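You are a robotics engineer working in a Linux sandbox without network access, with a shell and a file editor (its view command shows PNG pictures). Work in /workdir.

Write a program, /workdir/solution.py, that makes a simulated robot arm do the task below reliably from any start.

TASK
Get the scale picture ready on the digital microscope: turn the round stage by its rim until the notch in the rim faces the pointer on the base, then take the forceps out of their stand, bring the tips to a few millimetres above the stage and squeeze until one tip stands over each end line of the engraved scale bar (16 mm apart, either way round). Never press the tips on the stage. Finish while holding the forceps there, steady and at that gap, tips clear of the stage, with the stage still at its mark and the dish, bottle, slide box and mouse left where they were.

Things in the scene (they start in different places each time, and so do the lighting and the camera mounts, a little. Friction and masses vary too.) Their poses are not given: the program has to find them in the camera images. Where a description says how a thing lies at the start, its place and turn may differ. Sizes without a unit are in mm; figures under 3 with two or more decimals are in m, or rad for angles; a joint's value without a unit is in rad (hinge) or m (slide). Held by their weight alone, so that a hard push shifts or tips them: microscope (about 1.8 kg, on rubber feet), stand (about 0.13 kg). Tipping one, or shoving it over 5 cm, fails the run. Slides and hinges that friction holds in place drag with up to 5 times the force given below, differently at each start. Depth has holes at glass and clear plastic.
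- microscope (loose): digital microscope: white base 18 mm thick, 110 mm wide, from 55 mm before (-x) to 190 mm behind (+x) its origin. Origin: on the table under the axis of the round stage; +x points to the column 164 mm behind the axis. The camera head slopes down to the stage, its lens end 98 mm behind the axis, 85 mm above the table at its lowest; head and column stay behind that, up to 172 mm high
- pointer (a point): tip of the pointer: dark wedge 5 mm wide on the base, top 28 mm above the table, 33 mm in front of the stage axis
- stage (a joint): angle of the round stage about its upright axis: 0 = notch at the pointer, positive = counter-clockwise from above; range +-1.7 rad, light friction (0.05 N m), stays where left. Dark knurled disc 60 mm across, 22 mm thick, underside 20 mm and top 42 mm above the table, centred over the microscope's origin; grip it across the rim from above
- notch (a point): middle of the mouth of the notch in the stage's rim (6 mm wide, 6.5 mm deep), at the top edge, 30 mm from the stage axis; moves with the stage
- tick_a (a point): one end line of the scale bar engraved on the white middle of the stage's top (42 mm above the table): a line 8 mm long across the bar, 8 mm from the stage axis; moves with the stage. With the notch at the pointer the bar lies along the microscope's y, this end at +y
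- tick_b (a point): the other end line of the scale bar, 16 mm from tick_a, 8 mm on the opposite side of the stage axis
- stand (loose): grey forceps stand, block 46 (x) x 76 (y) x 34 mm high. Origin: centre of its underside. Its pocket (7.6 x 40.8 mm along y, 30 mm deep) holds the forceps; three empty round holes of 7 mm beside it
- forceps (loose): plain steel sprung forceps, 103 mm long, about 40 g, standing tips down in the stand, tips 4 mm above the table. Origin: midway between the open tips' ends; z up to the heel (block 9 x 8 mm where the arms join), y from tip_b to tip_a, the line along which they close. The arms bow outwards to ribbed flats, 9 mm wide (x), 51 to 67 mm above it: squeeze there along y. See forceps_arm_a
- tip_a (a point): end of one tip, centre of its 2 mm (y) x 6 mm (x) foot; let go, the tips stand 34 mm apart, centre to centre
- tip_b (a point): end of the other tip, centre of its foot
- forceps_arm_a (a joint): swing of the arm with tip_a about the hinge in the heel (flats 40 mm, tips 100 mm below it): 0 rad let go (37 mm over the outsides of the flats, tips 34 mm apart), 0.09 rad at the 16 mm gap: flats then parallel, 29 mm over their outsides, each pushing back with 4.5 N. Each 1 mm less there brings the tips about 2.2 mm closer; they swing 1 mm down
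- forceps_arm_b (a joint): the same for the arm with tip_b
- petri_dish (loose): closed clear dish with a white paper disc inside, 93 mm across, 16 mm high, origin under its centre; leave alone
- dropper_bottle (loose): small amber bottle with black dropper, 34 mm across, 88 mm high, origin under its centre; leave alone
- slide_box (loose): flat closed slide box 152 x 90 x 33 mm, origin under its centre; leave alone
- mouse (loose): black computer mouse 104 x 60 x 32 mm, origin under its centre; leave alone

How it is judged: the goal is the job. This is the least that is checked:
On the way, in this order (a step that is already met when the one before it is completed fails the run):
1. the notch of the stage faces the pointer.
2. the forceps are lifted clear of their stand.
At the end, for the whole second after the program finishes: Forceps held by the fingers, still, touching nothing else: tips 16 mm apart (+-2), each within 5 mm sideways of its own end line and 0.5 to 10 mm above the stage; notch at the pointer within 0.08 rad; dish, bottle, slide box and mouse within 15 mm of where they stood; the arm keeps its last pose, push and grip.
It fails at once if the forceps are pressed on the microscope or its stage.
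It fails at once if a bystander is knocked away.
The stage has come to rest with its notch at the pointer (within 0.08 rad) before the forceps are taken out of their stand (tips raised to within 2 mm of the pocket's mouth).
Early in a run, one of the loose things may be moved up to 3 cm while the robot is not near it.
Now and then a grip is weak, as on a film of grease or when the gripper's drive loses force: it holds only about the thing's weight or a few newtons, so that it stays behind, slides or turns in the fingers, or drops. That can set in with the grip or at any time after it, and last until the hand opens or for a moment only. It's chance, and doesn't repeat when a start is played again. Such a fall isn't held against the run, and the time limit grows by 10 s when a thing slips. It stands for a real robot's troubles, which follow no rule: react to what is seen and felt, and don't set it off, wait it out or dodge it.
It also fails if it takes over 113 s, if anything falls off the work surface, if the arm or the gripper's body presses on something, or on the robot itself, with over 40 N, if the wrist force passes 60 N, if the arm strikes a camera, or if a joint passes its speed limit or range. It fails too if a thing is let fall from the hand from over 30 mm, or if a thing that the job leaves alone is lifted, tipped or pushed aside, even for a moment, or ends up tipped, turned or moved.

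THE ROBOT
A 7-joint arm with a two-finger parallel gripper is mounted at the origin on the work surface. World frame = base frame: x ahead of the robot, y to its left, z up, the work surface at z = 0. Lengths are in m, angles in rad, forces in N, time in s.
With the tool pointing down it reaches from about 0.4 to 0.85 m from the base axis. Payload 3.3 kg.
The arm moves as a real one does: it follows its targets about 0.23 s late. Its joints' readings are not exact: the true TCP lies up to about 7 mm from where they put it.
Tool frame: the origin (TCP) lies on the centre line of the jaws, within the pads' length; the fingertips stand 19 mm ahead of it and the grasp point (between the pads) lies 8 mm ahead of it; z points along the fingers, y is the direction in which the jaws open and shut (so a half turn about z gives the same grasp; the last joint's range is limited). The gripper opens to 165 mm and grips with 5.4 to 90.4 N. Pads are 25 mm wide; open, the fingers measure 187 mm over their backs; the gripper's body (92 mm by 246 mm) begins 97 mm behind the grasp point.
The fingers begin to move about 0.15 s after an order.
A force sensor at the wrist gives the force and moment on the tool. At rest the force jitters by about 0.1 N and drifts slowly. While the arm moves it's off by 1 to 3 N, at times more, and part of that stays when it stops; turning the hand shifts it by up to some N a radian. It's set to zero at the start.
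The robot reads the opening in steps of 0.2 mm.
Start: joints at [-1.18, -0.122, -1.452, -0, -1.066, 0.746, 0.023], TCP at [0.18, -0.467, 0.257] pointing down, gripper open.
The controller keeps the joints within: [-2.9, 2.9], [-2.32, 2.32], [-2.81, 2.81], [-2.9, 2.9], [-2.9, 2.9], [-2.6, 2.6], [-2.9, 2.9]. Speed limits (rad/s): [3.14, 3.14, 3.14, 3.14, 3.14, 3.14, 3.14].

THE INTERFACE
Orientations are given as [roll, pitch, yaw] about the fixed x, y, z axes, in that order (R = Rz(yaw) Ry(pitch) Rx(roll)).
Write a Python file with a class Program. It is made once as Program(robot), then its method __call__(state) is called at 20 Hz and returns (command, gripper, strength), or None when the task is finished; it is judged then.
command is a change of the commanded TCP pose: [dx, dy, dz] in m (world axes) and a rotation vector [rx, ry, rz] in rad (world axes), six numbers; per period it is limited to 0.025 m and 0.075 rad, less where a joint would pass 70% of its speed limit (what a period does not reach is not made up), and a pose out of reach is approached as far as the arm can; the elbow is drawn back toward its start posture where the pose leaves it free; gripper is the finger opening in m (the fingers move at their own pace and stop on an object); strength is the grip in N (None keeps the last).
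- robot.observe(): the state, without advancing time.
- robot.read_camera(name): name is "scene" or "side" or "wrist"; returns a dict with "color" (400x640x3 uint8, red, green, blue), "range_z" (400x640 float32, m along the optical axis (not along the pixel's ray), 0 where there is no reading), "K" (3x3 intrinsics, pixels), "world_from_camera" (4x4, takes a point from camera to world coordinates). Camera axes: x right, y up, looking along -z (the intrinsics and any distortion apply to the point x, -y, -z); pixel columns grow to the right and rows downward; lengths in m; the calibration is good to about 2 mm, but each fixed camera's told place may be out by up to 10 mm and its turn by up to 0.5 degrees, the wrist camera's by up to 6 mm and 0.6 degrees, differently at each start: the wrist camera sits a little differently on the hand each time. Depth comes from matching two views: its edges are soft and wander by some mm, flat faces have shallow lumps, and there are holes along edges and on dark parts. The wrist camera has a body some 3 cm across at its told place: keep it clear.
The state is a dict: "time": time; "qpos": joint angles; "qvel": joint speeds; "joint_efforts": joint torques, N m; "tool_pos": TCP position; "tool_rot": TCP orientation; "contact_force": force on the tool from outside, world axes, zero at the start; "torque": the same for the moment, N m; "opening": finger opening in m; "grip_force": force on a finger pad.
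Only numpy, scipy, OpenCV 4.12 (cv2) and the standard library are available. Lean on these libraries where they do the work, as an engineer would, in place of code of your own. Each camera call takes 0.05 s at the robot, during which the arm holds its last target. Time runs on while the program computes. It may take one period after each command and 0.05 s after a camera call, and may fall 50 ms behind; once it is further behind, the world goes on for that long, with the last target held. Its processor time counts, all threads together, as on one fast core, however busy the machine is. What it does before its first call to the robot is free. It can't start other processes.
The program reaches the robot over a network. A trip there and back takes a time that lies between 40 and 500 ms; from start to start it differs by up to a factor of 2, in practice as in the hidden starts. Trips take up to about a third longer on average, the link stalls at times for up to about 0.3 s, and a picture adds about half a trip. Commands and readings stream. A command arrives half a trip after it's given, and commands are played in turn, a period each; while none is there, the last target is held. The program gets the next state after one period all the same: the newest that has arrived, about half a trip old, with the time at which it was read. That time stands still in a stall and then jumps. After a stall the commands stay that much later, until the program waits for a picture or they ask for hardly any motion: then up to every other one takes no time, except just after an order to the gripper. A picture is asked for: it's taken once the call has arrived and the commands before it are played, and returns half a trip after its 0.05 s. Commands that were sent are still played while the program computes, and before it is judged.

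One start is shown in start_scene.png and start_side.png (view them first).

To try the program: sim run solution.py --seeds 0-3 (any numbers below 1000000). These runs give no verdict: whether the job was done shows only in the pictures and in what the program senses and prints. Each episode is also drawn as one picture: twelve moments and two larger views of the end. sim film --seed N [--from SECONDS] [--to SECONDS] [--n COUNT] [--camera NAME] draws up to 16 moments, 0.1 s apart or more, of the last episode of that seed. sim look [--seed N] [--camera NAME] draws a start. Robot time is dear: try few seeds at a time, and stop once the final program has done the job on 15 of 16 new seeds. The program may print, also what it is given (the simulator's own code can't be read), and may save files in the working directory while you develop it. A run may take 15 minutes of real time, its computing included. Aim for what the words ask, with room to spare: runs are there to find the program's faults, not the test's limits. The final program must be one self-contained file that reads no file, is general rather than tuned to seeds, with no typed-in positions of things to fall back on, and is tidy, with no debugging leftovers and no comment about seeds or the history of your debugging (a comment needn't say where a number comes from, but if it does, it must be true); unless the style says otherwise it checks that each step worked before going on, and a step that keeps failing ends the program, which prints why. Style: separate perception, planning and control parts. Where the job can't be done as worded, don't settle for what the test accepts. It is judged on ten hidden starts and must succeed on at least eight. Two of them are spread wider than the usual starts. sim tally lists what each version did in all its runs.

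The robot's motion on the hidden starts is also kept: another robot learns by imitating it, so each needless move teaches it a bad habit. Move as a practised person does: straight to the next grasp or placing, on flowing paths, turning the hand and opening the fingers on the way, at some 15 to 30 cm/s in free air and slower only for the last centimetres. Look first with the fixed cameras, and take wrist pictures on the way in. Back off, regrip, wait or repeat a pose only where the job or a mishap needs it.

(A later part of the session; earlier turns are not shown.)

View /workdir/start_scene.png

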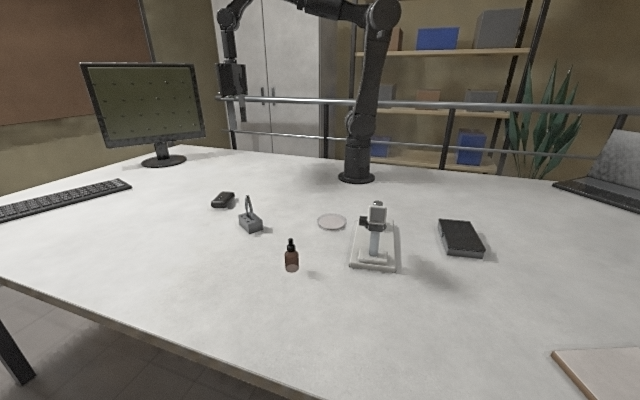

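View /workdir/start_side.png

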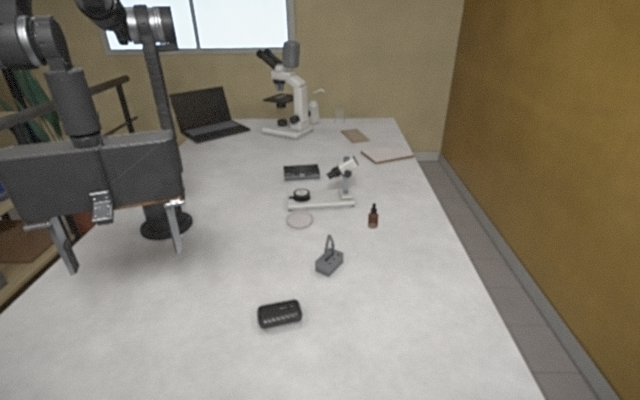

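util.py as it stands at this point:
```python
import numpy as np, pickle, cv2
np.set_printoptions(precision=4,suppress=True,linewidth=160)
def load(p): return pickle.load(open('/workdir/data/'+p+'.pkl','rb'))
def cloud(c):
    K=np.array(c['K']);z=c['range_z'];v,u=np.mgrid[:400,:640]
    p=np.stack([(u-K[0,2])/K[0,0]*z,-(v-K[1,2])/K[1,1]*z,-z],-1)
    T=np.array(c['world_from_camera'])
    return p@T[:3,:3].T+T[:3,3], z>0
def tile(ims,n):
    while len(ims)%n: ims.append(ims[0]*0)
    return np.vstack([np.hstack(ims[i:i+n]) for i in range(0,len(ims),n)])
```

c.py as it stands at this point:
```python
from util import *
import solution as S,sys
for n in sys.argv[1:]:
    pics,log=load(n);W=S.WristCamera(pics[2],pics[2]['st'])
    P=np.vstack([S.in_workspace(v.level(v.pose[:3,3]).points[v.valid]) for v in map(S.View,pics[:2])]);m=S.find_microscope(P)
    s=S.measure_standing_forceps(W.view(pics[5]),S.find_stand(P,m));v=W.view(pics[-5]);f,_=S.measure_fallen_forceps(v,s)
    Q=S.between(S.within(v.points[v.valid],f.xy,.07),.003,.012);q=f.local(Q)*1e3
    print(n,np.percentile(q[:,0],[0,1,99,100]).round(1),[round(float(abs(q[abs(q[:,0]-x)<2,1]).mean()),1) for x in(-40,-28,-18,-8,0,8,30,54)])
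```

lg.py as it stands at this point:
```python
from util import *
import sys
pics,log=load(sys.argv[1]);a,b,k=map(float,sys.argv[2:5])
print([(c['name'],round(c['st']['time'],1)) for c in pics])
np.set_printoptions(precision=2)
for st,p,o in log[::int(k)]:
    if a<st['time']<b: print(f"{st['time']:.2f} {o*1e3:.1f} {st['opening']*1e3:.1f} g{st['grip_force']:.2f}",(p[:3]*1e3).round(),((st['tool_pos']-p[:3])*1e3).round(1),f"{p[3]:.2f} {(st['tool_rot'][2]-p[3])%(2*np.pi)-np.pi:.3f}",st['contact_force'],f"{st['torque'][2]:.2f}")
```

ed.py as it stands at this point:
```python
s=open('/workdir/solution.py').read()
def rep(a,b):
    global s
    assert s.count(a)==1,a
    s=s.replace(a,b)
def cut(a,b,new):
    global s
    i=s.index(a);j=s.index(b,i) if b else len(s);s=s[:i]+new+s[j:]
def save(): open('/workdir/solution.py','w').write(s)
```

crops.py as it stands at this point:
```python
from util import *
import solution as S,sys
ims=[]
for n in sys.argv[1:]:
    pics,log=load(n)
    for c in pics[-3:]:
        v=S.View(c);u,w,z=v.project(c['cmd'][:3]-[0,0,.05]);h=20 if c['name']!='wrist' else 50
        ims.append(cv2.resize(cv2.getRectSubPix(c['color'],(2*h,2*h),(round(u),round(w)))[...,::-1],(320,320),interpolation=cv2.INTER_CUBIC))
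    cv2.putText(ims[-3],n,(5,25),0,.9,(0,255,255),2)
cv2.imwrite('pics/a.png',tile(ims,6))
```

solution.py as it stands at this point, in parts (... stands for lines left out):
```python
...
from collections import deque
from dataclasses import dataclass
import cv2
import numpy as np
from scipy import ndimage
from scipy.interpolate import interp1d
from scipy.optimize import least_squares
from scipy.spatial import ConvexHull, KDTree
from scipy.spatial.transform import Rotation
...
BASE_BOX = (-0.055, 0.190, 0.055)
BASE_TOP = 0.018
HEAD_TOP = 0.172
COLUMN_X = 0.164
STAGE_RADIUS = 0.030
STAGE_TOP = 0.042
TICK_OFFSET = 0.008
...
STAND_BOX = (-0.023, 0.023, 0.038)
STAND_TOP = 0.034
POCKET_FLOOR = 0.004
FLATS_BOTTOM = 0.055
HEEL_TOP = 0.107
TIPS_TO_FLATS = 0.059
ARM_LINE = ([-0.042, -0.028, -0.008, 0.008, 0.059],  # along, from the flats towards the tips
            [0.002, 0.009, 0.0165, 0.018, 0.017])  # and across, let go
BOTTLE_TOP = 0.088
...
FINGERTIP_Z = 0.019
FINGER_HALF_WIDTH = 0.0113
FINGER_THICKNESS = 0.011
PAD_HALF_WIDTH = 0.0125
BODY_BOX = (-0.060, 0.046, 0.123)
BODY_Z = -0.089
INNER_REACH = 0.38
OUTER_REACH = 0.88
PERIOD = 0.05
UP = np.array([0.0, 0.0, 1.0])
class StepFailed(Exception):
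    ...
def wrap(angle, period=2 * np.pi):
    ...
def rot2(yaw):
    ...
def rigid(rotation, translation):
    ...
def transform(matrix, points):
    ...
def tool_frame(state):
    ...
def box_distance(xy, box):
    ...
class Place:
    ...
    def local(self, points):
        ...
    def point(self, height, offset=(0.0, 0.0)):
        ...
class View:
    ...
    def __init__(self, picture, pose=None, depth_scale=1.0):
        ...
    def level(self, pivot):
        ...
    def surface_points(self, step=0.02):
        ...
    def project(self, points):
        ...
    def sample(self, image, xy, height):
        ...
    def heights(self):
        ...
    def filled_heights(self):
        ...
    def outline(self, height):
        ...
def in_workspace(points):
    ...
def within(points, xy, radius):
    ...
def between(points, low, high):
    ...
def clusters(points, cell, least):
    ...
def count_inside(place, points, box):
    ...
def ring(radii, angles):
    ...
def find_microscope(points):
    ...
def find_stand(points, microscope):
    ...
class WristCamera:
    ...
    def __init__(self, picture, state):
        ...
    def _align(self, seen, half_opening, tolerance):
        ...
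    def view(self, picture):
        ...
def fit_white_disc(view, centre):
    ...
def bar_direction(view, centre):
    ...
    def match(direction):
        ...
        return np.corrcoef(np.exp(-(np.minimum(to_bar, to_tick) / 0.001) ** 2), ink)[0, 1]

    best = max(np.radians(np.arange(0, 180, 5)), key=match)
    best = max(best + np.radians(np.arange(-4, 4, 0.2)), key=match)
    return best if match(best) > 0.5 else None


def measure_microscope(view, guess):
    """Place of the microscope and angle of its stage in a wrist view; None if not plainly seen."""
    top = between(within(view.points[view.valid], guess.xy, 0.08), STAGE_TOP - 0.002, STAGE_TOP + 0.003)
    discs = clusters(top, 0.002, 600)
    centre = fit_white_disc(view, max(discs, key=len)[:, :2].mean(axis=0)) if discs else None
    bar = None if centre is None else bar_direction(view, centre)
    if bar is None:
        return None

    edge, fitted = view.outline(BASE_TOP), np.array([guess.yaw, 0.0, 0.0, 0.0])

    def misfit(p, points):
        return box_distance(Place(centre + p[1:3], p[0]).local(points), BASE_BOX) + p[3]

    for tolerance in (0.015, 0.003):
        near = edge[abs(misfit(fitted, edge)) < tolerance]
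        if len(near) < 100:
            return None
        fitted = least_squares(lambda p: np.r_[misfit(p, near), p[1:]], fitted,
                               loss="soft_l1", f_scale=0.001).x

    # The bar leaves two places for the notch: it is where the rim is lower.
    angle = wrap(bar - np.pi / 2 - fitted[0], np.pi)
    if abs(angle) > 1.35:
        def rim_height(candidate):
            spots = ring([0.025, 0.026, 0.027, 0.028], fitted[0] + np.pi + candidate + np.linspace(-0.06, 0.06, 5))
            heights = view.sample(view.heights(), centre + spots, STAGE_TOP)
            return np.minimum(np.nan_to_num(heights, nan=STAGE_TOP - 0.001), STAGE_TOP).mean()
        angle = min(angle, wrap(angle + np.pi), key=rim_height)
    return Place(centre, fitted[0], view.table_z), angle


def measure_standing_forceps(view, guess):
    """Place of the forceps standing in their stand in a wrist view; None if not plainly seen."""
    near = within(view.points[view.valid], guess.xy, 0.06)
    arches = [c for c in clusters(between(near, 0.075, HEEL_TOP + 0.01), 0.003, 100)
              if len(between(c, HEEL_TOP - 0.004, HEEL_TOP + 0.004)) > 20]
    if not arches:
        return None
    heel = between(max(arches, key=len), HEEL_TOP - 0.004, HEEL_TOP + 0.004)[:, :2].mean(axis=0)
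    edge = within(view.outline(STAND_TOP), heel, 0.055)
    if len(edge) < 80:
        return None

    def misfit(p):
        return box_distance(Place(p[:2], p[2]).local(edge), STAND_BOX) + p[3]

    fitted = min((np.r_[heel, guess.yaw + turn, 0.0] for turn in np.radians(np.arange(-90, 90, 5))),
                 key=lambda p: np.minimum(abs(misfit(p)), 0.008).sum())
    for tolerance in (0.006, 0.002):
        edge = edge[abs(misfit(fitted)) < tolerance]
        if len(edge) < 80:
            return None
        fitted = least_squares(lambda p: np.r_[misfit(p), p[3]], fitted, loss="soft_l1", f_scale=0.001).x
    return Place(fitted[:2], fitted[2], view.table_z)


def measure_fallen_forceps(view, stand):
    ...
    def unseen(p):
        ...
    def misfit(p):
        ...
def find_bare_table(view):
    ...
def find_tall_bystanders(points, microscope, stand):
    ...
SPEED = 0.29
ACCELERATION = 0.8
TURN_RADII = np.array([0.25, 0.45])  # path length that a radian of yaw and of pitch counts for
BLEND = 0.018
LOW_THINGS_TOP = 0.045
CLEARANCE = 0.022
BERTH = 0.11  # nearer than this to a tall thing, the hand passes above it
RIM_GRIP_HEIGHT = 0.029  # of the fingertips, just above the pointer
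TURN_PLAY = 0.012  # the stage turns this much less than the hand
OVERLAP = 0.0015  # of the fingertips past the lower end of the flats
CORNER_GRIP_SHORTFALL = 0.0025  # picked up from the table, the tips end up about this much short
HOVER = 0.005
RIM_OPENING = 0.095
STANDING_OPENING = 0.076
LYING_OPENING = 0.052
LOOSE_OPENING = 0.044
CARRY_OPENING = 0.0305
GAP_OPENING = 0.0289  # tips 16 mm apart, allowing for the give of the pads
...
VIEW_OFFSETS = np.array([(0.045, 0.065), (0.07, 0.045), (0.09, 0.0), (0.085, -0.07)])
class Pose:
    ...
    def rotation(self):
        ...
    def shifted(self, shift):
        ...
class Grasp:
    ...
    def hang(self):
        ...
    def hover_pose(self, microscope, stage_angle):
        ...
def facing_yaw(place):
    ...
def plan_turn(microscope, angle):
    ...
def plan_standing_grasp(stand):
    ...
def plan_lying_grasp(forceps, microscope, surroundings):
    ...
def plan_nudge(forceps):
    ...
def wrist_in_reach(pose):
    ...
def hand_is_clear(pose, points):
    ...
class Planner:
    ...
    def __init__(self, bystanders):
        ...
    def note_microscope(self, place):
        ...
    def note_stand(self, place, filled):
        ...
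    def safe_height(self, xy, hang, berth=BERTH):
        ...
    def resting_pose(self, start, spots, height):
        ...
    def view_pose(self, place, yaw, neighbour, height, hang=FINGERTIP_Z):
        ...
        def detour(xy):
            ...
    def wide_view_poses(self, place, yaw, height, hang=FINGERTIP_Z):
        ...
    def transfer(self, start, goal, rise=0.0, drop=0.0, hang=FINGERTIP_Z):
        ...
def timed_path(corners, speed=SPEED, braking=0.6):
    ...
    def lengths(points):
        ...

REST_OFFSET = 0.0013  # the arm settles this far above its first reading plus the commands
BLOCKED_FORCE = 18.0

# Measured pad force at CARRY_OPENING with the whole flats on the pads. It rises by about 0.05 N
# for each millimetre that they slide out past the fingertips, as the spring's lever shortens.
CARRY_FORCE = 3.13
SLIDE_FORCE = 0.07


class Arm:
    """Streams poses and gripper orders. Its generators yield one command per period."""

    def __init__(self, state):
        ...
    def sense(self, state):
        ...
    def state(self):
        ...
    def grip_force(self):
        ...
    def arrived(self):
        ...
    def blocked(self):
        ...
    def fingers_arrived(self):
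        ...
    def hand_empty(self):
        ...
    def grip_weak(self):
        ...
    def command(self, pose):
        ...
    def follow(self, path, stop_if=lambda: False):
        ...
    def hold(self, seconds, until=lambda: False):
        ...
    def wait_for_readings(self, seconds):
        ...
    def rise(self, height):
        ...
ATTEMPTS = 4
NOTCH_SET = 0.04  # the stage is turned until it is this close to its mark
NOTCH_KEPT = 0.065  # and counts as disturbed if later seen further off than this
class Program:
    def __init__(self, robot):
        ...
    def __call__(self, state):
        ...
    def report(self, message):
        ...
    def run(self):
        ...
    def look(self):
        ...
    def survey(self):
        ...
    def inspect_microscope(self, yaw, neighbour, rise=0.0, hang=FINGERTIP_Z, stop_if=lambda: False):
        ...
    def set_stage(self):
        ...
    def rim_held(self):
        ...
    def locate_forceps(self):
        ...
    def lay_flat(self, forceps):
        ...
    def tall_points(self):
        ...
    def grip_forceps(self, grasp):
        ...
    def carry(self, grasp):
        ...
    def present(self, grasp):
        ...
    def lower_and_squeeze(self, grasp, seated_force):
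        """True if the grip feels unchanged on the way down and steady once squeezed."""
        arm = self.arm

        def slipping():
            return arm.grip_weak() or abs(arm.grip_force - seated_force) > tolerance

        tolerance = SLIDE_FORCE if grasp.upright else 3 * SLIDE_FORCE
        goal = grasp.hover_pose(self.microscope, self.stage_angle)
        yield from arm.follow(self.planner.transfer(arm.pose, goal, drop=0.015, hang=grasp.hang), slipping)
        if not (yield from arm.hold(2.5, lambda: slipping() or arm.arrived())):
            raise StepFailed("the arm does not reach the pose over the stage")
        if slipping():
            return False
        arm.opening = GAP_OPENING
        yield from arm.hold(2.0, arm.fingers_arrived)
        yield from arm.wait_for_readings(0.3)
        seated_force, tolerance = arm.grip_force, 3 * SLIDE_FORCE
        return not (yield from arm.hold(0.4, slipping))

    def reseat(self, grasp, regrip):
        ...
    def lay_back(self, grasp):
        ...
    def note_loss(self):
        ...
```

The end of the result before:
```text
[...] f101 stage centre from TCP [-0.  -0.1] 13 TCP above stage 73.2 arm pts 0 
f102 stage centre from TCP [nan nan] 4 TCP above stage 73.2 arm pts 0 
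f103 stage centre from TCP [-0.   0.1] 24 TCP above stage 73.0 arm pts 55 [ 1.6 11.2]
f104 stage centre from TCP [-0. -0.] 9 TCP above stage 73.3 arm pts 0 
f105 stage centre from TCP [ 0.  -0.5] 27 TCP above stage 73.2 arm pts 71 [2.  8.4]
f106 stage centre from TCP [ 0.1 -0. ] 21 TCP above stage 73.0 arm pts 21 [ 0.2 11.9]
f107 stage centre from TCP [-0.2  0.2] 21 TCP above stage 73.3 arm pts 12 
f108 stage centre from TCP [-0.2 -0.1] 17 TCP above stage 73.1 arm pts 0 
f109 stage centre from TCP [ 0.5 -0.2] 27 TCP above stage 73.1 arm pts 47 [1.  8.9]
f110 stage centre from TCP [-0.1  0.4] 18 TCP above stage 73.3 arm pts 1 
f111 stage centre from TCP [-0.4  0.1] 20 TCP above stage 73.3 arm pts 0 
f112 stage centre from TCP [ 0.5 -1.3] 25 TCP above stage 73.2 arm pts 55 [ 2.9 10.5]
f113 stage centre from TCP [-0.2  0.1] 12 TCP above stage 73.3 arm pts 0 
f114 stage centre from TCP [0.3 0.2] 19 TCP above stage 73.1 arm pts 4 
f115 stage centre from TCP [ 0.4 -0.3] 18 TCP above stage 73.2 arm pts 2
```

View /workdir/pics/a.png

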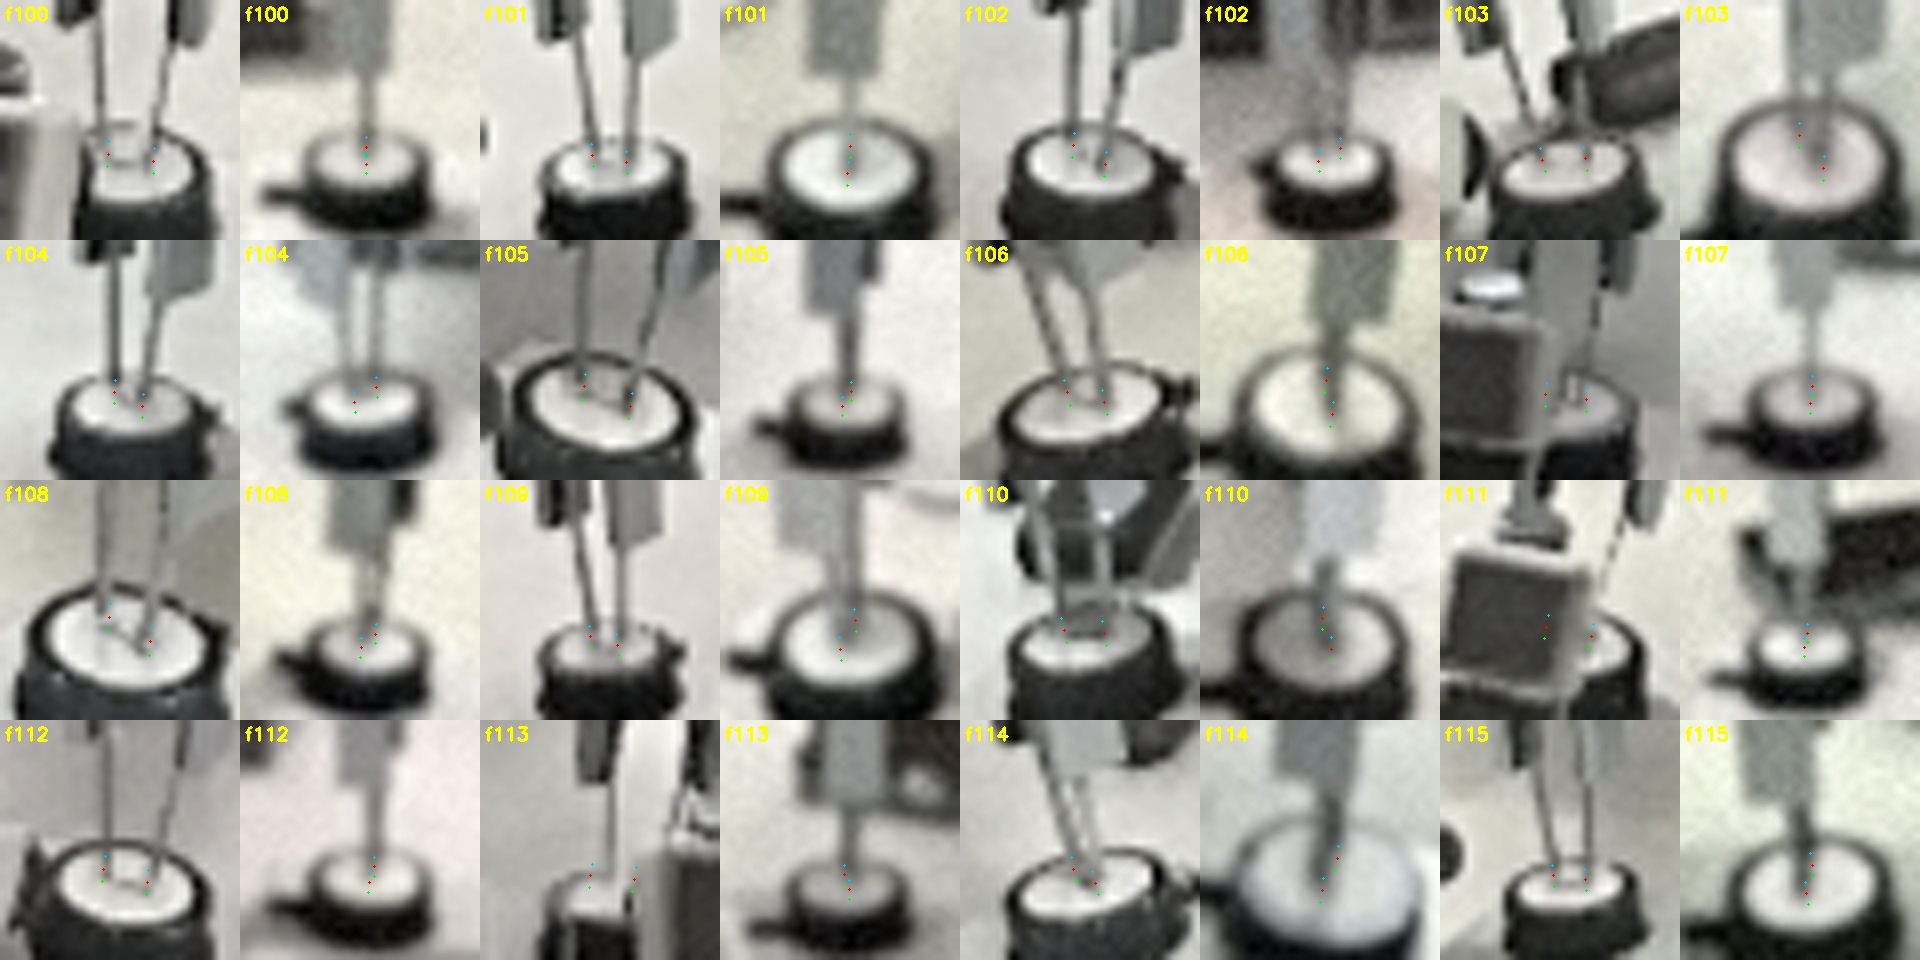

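```bash
cd /workdir; sed 's/abs(angle) > 1.35/True/' solution.py > s_forced.py; cat > c.py <<'E'
from util import *
import solution as S, s_forced as F
ims=[]
for i in range(100,116):
    pics,log=load(f'f{i}');W=S.WristCamera(pics[2],pics[2]['st'])
    P=np.vstack([S.in_workspace(v.level(v.pose[:3,3]).points[v.valid]) for v in map(S.View,pics[:2])]);m=S.find_microscope(P);s=S.find_stand(P,m)
    b=[x for x in S.find_tall_bystanders(P,m,s) if x[1]<.8]
    a=S.measure_microscope(W.view(pics[3]),m);f=F.measure_microscope(W.view(pics[3]),m)
    T=np.array([p for _,p,_ in log]);v=np.linalg.norm(np.diff(T[:,:3],axis=0),axis=1)*20
    print(i,len(pics)-3,'ang',a and round(a[1],2),f and round(f[1],2),'bottle pts',[len(S.between(S.within(P,x,.03),.055,.098)) for x in b],'g',round(pics[-4]['st']['grip_force'],2),'vmax',v.max().round(2),'zmax',T[70:,2].max().round(2),'stand-head',np.linalg.norm(m.point(0,(.16,0))[:2]-s.xy).round(2))
    A,B=(cv2.cvtColor(c['color'],cv2.COLOR_RGB2GRAY) for c in(pics[0],pics[-2]));ims.append(np.dstack([A,A,B])[140:340,100:580])
cv2.imwrite('pics/a.png',tile(ims,4))
E
python3 c.py; python3 lg.py f107 12.3 19.5 6 | cut -c1-60; awk 'length>110' solution.py; sed -n 1,50p solution.py
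```

View /workdir/pics/a.png

```text
100 7 ang 0.89 0.89 bottle pts [102] g 3.14 vmax 0.29 zmax 0.16 stand-head 0.41
101 7 ang 0.47 0.47 bottle pts [88] g 3.12 vmax 0.29 zmax 0.15 stand-head 0.41
102 7 ang 0.86 0.86 bottle pts [89] g 3.15 vmax 0.29 zmax 0.15 stand-head 0.41
103 7 ang 1.17 1.17 bottle pts [90] g 3.13 vmax 0.29 zmax 0.16 stand-head 0.41
104 7 ang 1.07 1.07 bottle pts [86] g 3.18 vmax 0.28 zmax 0.15 stand-head 0.24
105 7 ang 0.65 0.65 bottle pts [118] g 3.12 vmax 0.29 zmax 0.15 stand-head 0.4
106 7 ang 0.57 0.57 bottle pts [81] g 3.14 vmax 0.29 zmax 0.18 stand-head 0.56
107 7 ang 0.53 0.53 bottle pts [72] g 3.22 vmax 0.29 zmax 0.16 stand-head 0.27
108 7 ang 0.54 0.54 bottle pts [72] g 3.19 vmax 0.29 zmax 0.15 stand-head 0.56
109 7 ang 0.6 0.6 bottle pts [99] g 3.13 vmax 0.29 zmax 0.15 stand-head 0.61
110 8 ang 0.93 0.93 bottle pts [105] g 3.13 vmax 0.29 zmax 0.16 stand-head 0.42
111 7 ang 0.76 0.76 bottle pts [76] g 3.18 vmax 0.29 zmax 0.16 stand-head 0.6
112 7 ang 1.05 -2.09 bottle pts [103] g 3.13 vmax 0.29 zmax 0.16 stand-head 0.41
113 7 ang 0.56 0.56 bottle pts [101] g 3.13 vmax 0.29 zmax 0.18 stand-head 0.27
114 7 ang 0.58 0.58 bottle pts [103] g 3.13 vmax 0.29 zmax 0.15 stand-head 0.45
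115 7 ang 0.54 0.54 bottle pts [109] g 3.16 vmax 0.29 zmax 0.15 stand-head 0.38
[('scene', 0.3), ('side', 0.8), ('wrist', 1.3), ('wrist', 4.
12.56 30.5 76.1 g0.00 [ 522. -111.   76.] [ 0.2  0.7 16.8] 0
12.86 30.5 74.0 g0.00 [ 522. -111.   76.] [0.2 0.7 2.1] 0.66
13.14 30.5 31.2 g3.02 [ 522. -111.   76.] [-0.   0.6  0.4] 0
13.45 30.5 30.5 g3.58 [ 522. -111.  112.] [ -0.4   0.4 -35.2
13.76 30.5 30.5 g3.22 [511. -94. 154.] [ 10.5 -16.7 -75.6] 0
14.05 30.5 30.5 g3.22 [468. -27. 149.] [ 54.1 -84.  -26.4] 0
14.31 30.5 30.5 g3.21 [423.  44. 143.] [  87.5 -135.2    9.3
14.67 30.5 30.5 g3.22 [399.  81. 140.] [ 64.8 -98.1  11.9] 0
15.42 30.5 30.5 g3.22 [397.  83. 153.] [  1.4  -1.3 -11.5] 0
15.76 30.5 30.5 g3.22 [397.  92. 159.] [  1.3  -8.8 -18.7] 0
16.05 30.5 30.5 g3.22 [391. 155. 152.] [  5.3 -71.5   1.4] 0
16.32 30.5 30.5 g3.22 [387. 212. 143.] [   9.1 -111.9   14.5
16.63 30.5 30.5 g3.22 [386. 225. 103.] [  5.7 -63.3  49.2] 0
16.89 30.5 30.5 g3.22 [386. 225.  77.] [  0.9 -17.3  65.5] 0
17.24 30.5 30.5 g3.22 [386. 225.  72.] [ 0.2 -0.2 30. ] 0.07
17.56 30.5 30.5 g3.22 [386. 225.  72.] [0.1 0.  5.3] 0.07 0.
17.83 30.5 30.5 g3.22 [386. 225. 105.] [  0.2   0.2 -32.4] 0
18.13 30.5 30.5 g3.22 [386. 225. 139.] [ -0.2   0.1 -65.8] 0
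18.45 30.5 30.5 g3.22 [386. 224. 139.] [  0.4   1.6 -29.9] 0
18.73 30.5 30.5 g3.22 [402. 184. 138.] [-16.1  40.9  -2.2] 0
19.02 30.5 30.5 g3.22 [419. 144. 134.] [-31.9  77.8   4.4] 0
19.35 30.5 30.5 g3.22 [425. 128. 122.] [-20.1  52.9  17.6] 0
            spots = ring([0.025, 0.026, 0.027, 0.028], fitted[0] + np.pi + candidate + np.linspace(-0.06, 0.06, 5))
        return Pose(np.r_[spots[np.linalg.norm(spots - start.position[:2], axis=1).argmin()], height], start.yaw)
"""Turn the microscope's stage to its mark, then hold the forceps over the scale bar.

Parts: perception (pictures to poses), planning (poses to paths), control (paths to
commands) and the task, which sequences and checks the steps. Units: m, rad, N, s.
"""
from collections import deque
from dataclasses import dataclass

import cv2
import numpy as np
from scipy import ndimage
from scipy.interpolate import interp1d
from scipy.optimize import least_squares
from scipy.spatial import ConvexHull, KDTree
from scipy.spatial.transform import Rotation

cv2.setNumThreads(1)

# Microscope, in its own frame; boxes are (x min, x max, half width).
BASE_BOX = (-0.055, 0.190, 0.055)
BASE_TOP = 0.018
HEAD_TOP = 0.172
COLUMN_X = 0.164
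STAGE_RADIUS = 0.030
STAGE_TOP = 0.042
TICK_OFFSET = 0.008

# Stand and forceps; heights are above the table with the forceps in the stand.
STAND_BOX = (-0.023, 0.023, 0.038)
STAND_TOP = 0.034
POCKET_FLOOR = 0.004
FLATS_BOTTOM = 0.055
HEEL_TOP = 0.107
TIPS_TO_FLATS = 0.059
ARM_LINE = ([-0.042, -0.028, -0.008, 0.008, 0.059],  # along, from the flats towards the tips
            [0.002, 0.009, 0.0165, 0.018, 0.017])  # and across, let go
BOTTLE_TOP = 0.088

# Hand, in the tool frame.
FINGERTIP_Z = 0.019
FINGER_HALF_WIDTH = 0.0113
FINGER_THICKNESS = 0.011
PAD_HALF_WIDTH = 0.0125
BODY_BOX = (-0.060, 0.046, 0.123)
BODY_Z = -0.089

INNER_REACH = 0.38
OUTER_REACH = 0.88
PERIOD = 0.05
UP = np.array([0.0, 0.0, 1.0])
```

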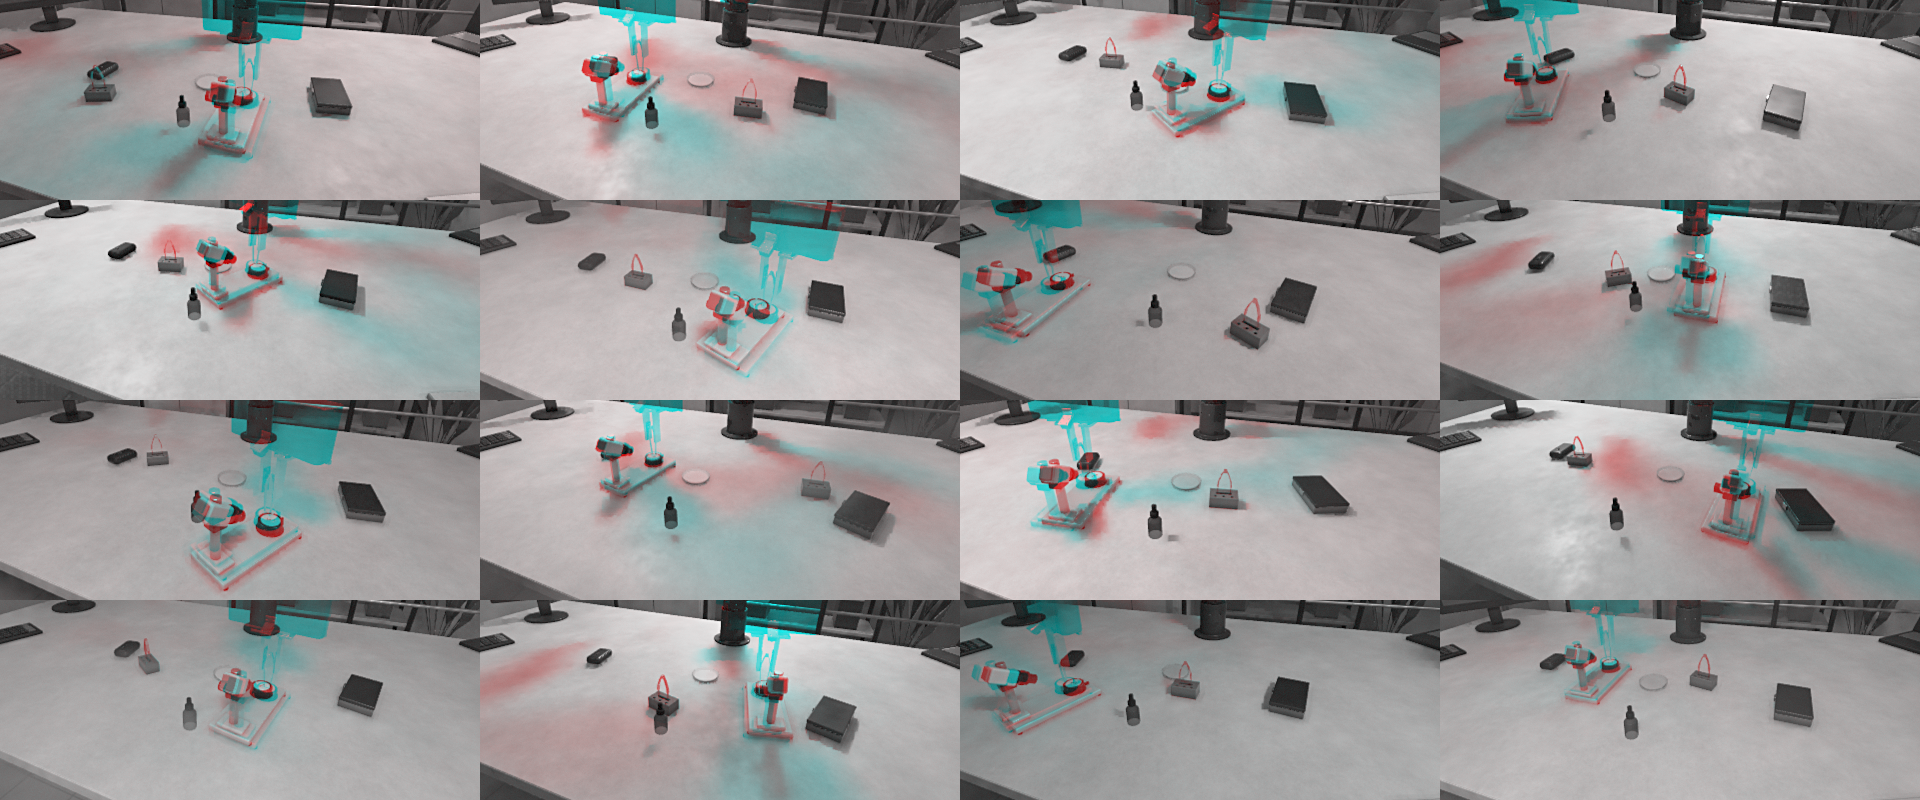

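```bash
cd /workdir; python3 - <<'E'
from ed import *
cut("    # The bar leaves two places","def measure_standing_forceps",'''    # Near the ends of the stage's range the bar leaves two places for the notch: the lower is it.
    angle = wrap(bar - np.pi / 2 - fitted[0], np.pi)
    if np.pi - abs(angle) < STAGE_RANGE + 0.03:
        here, opposite = (rim_dip(view, centre, fitted[0] + angle + turn) for turn in (np.pi, 0))
        if not abs(here - opposite) > 0.001:
            return None
        angle = angle if here > opposite else wrap(angle + np.pi)
    return Place(centre, fitted[0], view.table_z), angle


''')
rep("def measure_microscope(",'''def rim_dip(view, centre, direction):
    """How far the rim lies below the stage's top in a direction; NaN where it is hidden."""
    spots = centre + ring([0.025, 0.026, 0.027, 0.028], direction + np.linspace(-0.08, 0.08, 7))
    dips = STAGE_TOP - view.sample(view.filled_heights(), spots, STAGE_TOP)
    seen = dips > -0.003
    return dips[seen].mean() if seen.mean() > 0.3 else np.nan


def measure_microscope(''')
rep("TICK_OFFSET = 0.008\n","STAGE_RANGE = 1.7\nTICK_OFFSET = 0.008\n")
rep("SLIDE_FORCE = 0.07","SLIDE_FORCE = 0.10")
import ed; ed.s=ed.s.replace("3 * SLIDE_FORCE","2 * SLIDE_FORCE")
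rep("        return Pose(np.r_[spots[np.linalg.norm(spots - start.position[:2], axis=1).argmin()], height], start.yaw)",
"        nearest = spots[np.linalg.norm(spots - start.position[:2], axis=1).argmin()]\n        return Pose(np.r_[nearest, height], start.yaw)")
save()
E
sed 's/np.pi - abs(angle) < STAGE_RANGE + 0.03/True/' solution.py > s_forced.py; cat > d.py <<'E'
from util import *
import solution as S, s_forced as F,sys
for n in sys.argv[1:]:
    pics,log=load(n);W=S.WristCamera(pics[2],pics[2]['st'])
    P=np.vstack([S.in_workspace(v.level(v.pose[:3,3]).points[v.valid]) for v in map(S.View,pics[:2])]);m=S.find_microscope(P)
    V=[W.view(pics[k]) for k in(3,4,-4)];a=[S.measure_microscope(v,m) for v in V];f=[F.measure_microscope(v,m) for v in V]
    xy=np.array([m.xy]+[x[0].xy if x else m.xy*np.nan for x in a])
    print(n,[x and round(float(x[1]),2) for x in a],[x and round(float(x[1]),2) for x in f],(np.linalg.norm(np.diff(xy,axis=0),axis=1)*1e3).round(),'z',pics[3]['cmd'][2].round(3),'t',round(pics[3]['st']['time'],1))
E
python3 d.py f{100..115}
```

```text
f100 [0.89, -0.03, -0.02] [None, -0.03, -0.02] [ 4.  2. 23.] z 0.095 t 4.3
f101 [0.47, 0.0, 0.0] [0.47, 0.0, None] [ 8.  1. 24.] z 0.095 t 4.6
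f102 [0.86, -0.01, -0.01] [0.86, None, -0.01] [27.  1.  1.] z 0.095 t 4.7
f103 [1.17, -0.02, 0.01] [1.17, -0.02, 0.01] [9. 1. 1.] z 0.095 t 3.7
f104 [1.07, -0.01, -0.01] [1.07, -0.01, -0.01] [ 5.  1. 26.] z 0.095 t 4.4
f105 [0.65, -0.01, -0.02] [0.65, -0.01, -0.02] [35.  1.  0.] z 0.095 t 4.6
f106 [0.57, -0.01, -0.02] [0.57, None, -0.02] [ 0.  1. 27.] z 0.095 t 4.1
f107 [0.53, -0.0, -0.0] [0.53, -0.0, -0.0] [ 3.  1. 27.] z 0.095 t 4.5
f108 [0.54, -0.0, -0.01] [0.54, -0.0, -0.01] [24.  1.  1.] z 0.095 t 5.4
f109 [0.6, -0.0, -0.01] [0.6, None, -0.01] [ 2.  1. 16.] z 0.095 t 4.3
f110 [0.93, -0.01, -0.0] [0.93, -0.01, -0.0] [ 3.  1. 26.] z 0.095 t 4.5
f111 [0.76, -0.0, -0.0] [0.76, -0.0, -0.0] [ 6.  1. 29.] z 0.095 t 4.8
f112 [1.05, -0.01, 0.01] [None, -0.01, 0.01] [12.  2. 17.] z 0.095 t 5.0
f113 [0.56, 0.01, 0.0] [0.56, 0.01, 0.0] [19.  1. 17.] z 0.095 t 4.6
f114 [0.58, -0.0, -0.01] [0.58, -0.0, -0.01] [ 5.  1. 30.] z 0.095 t 4.5
f115 [0.54, -0.01, -0.0] [0.54, None, -0.0] [13.  1. 26.] z 0.095 t 3.7
```

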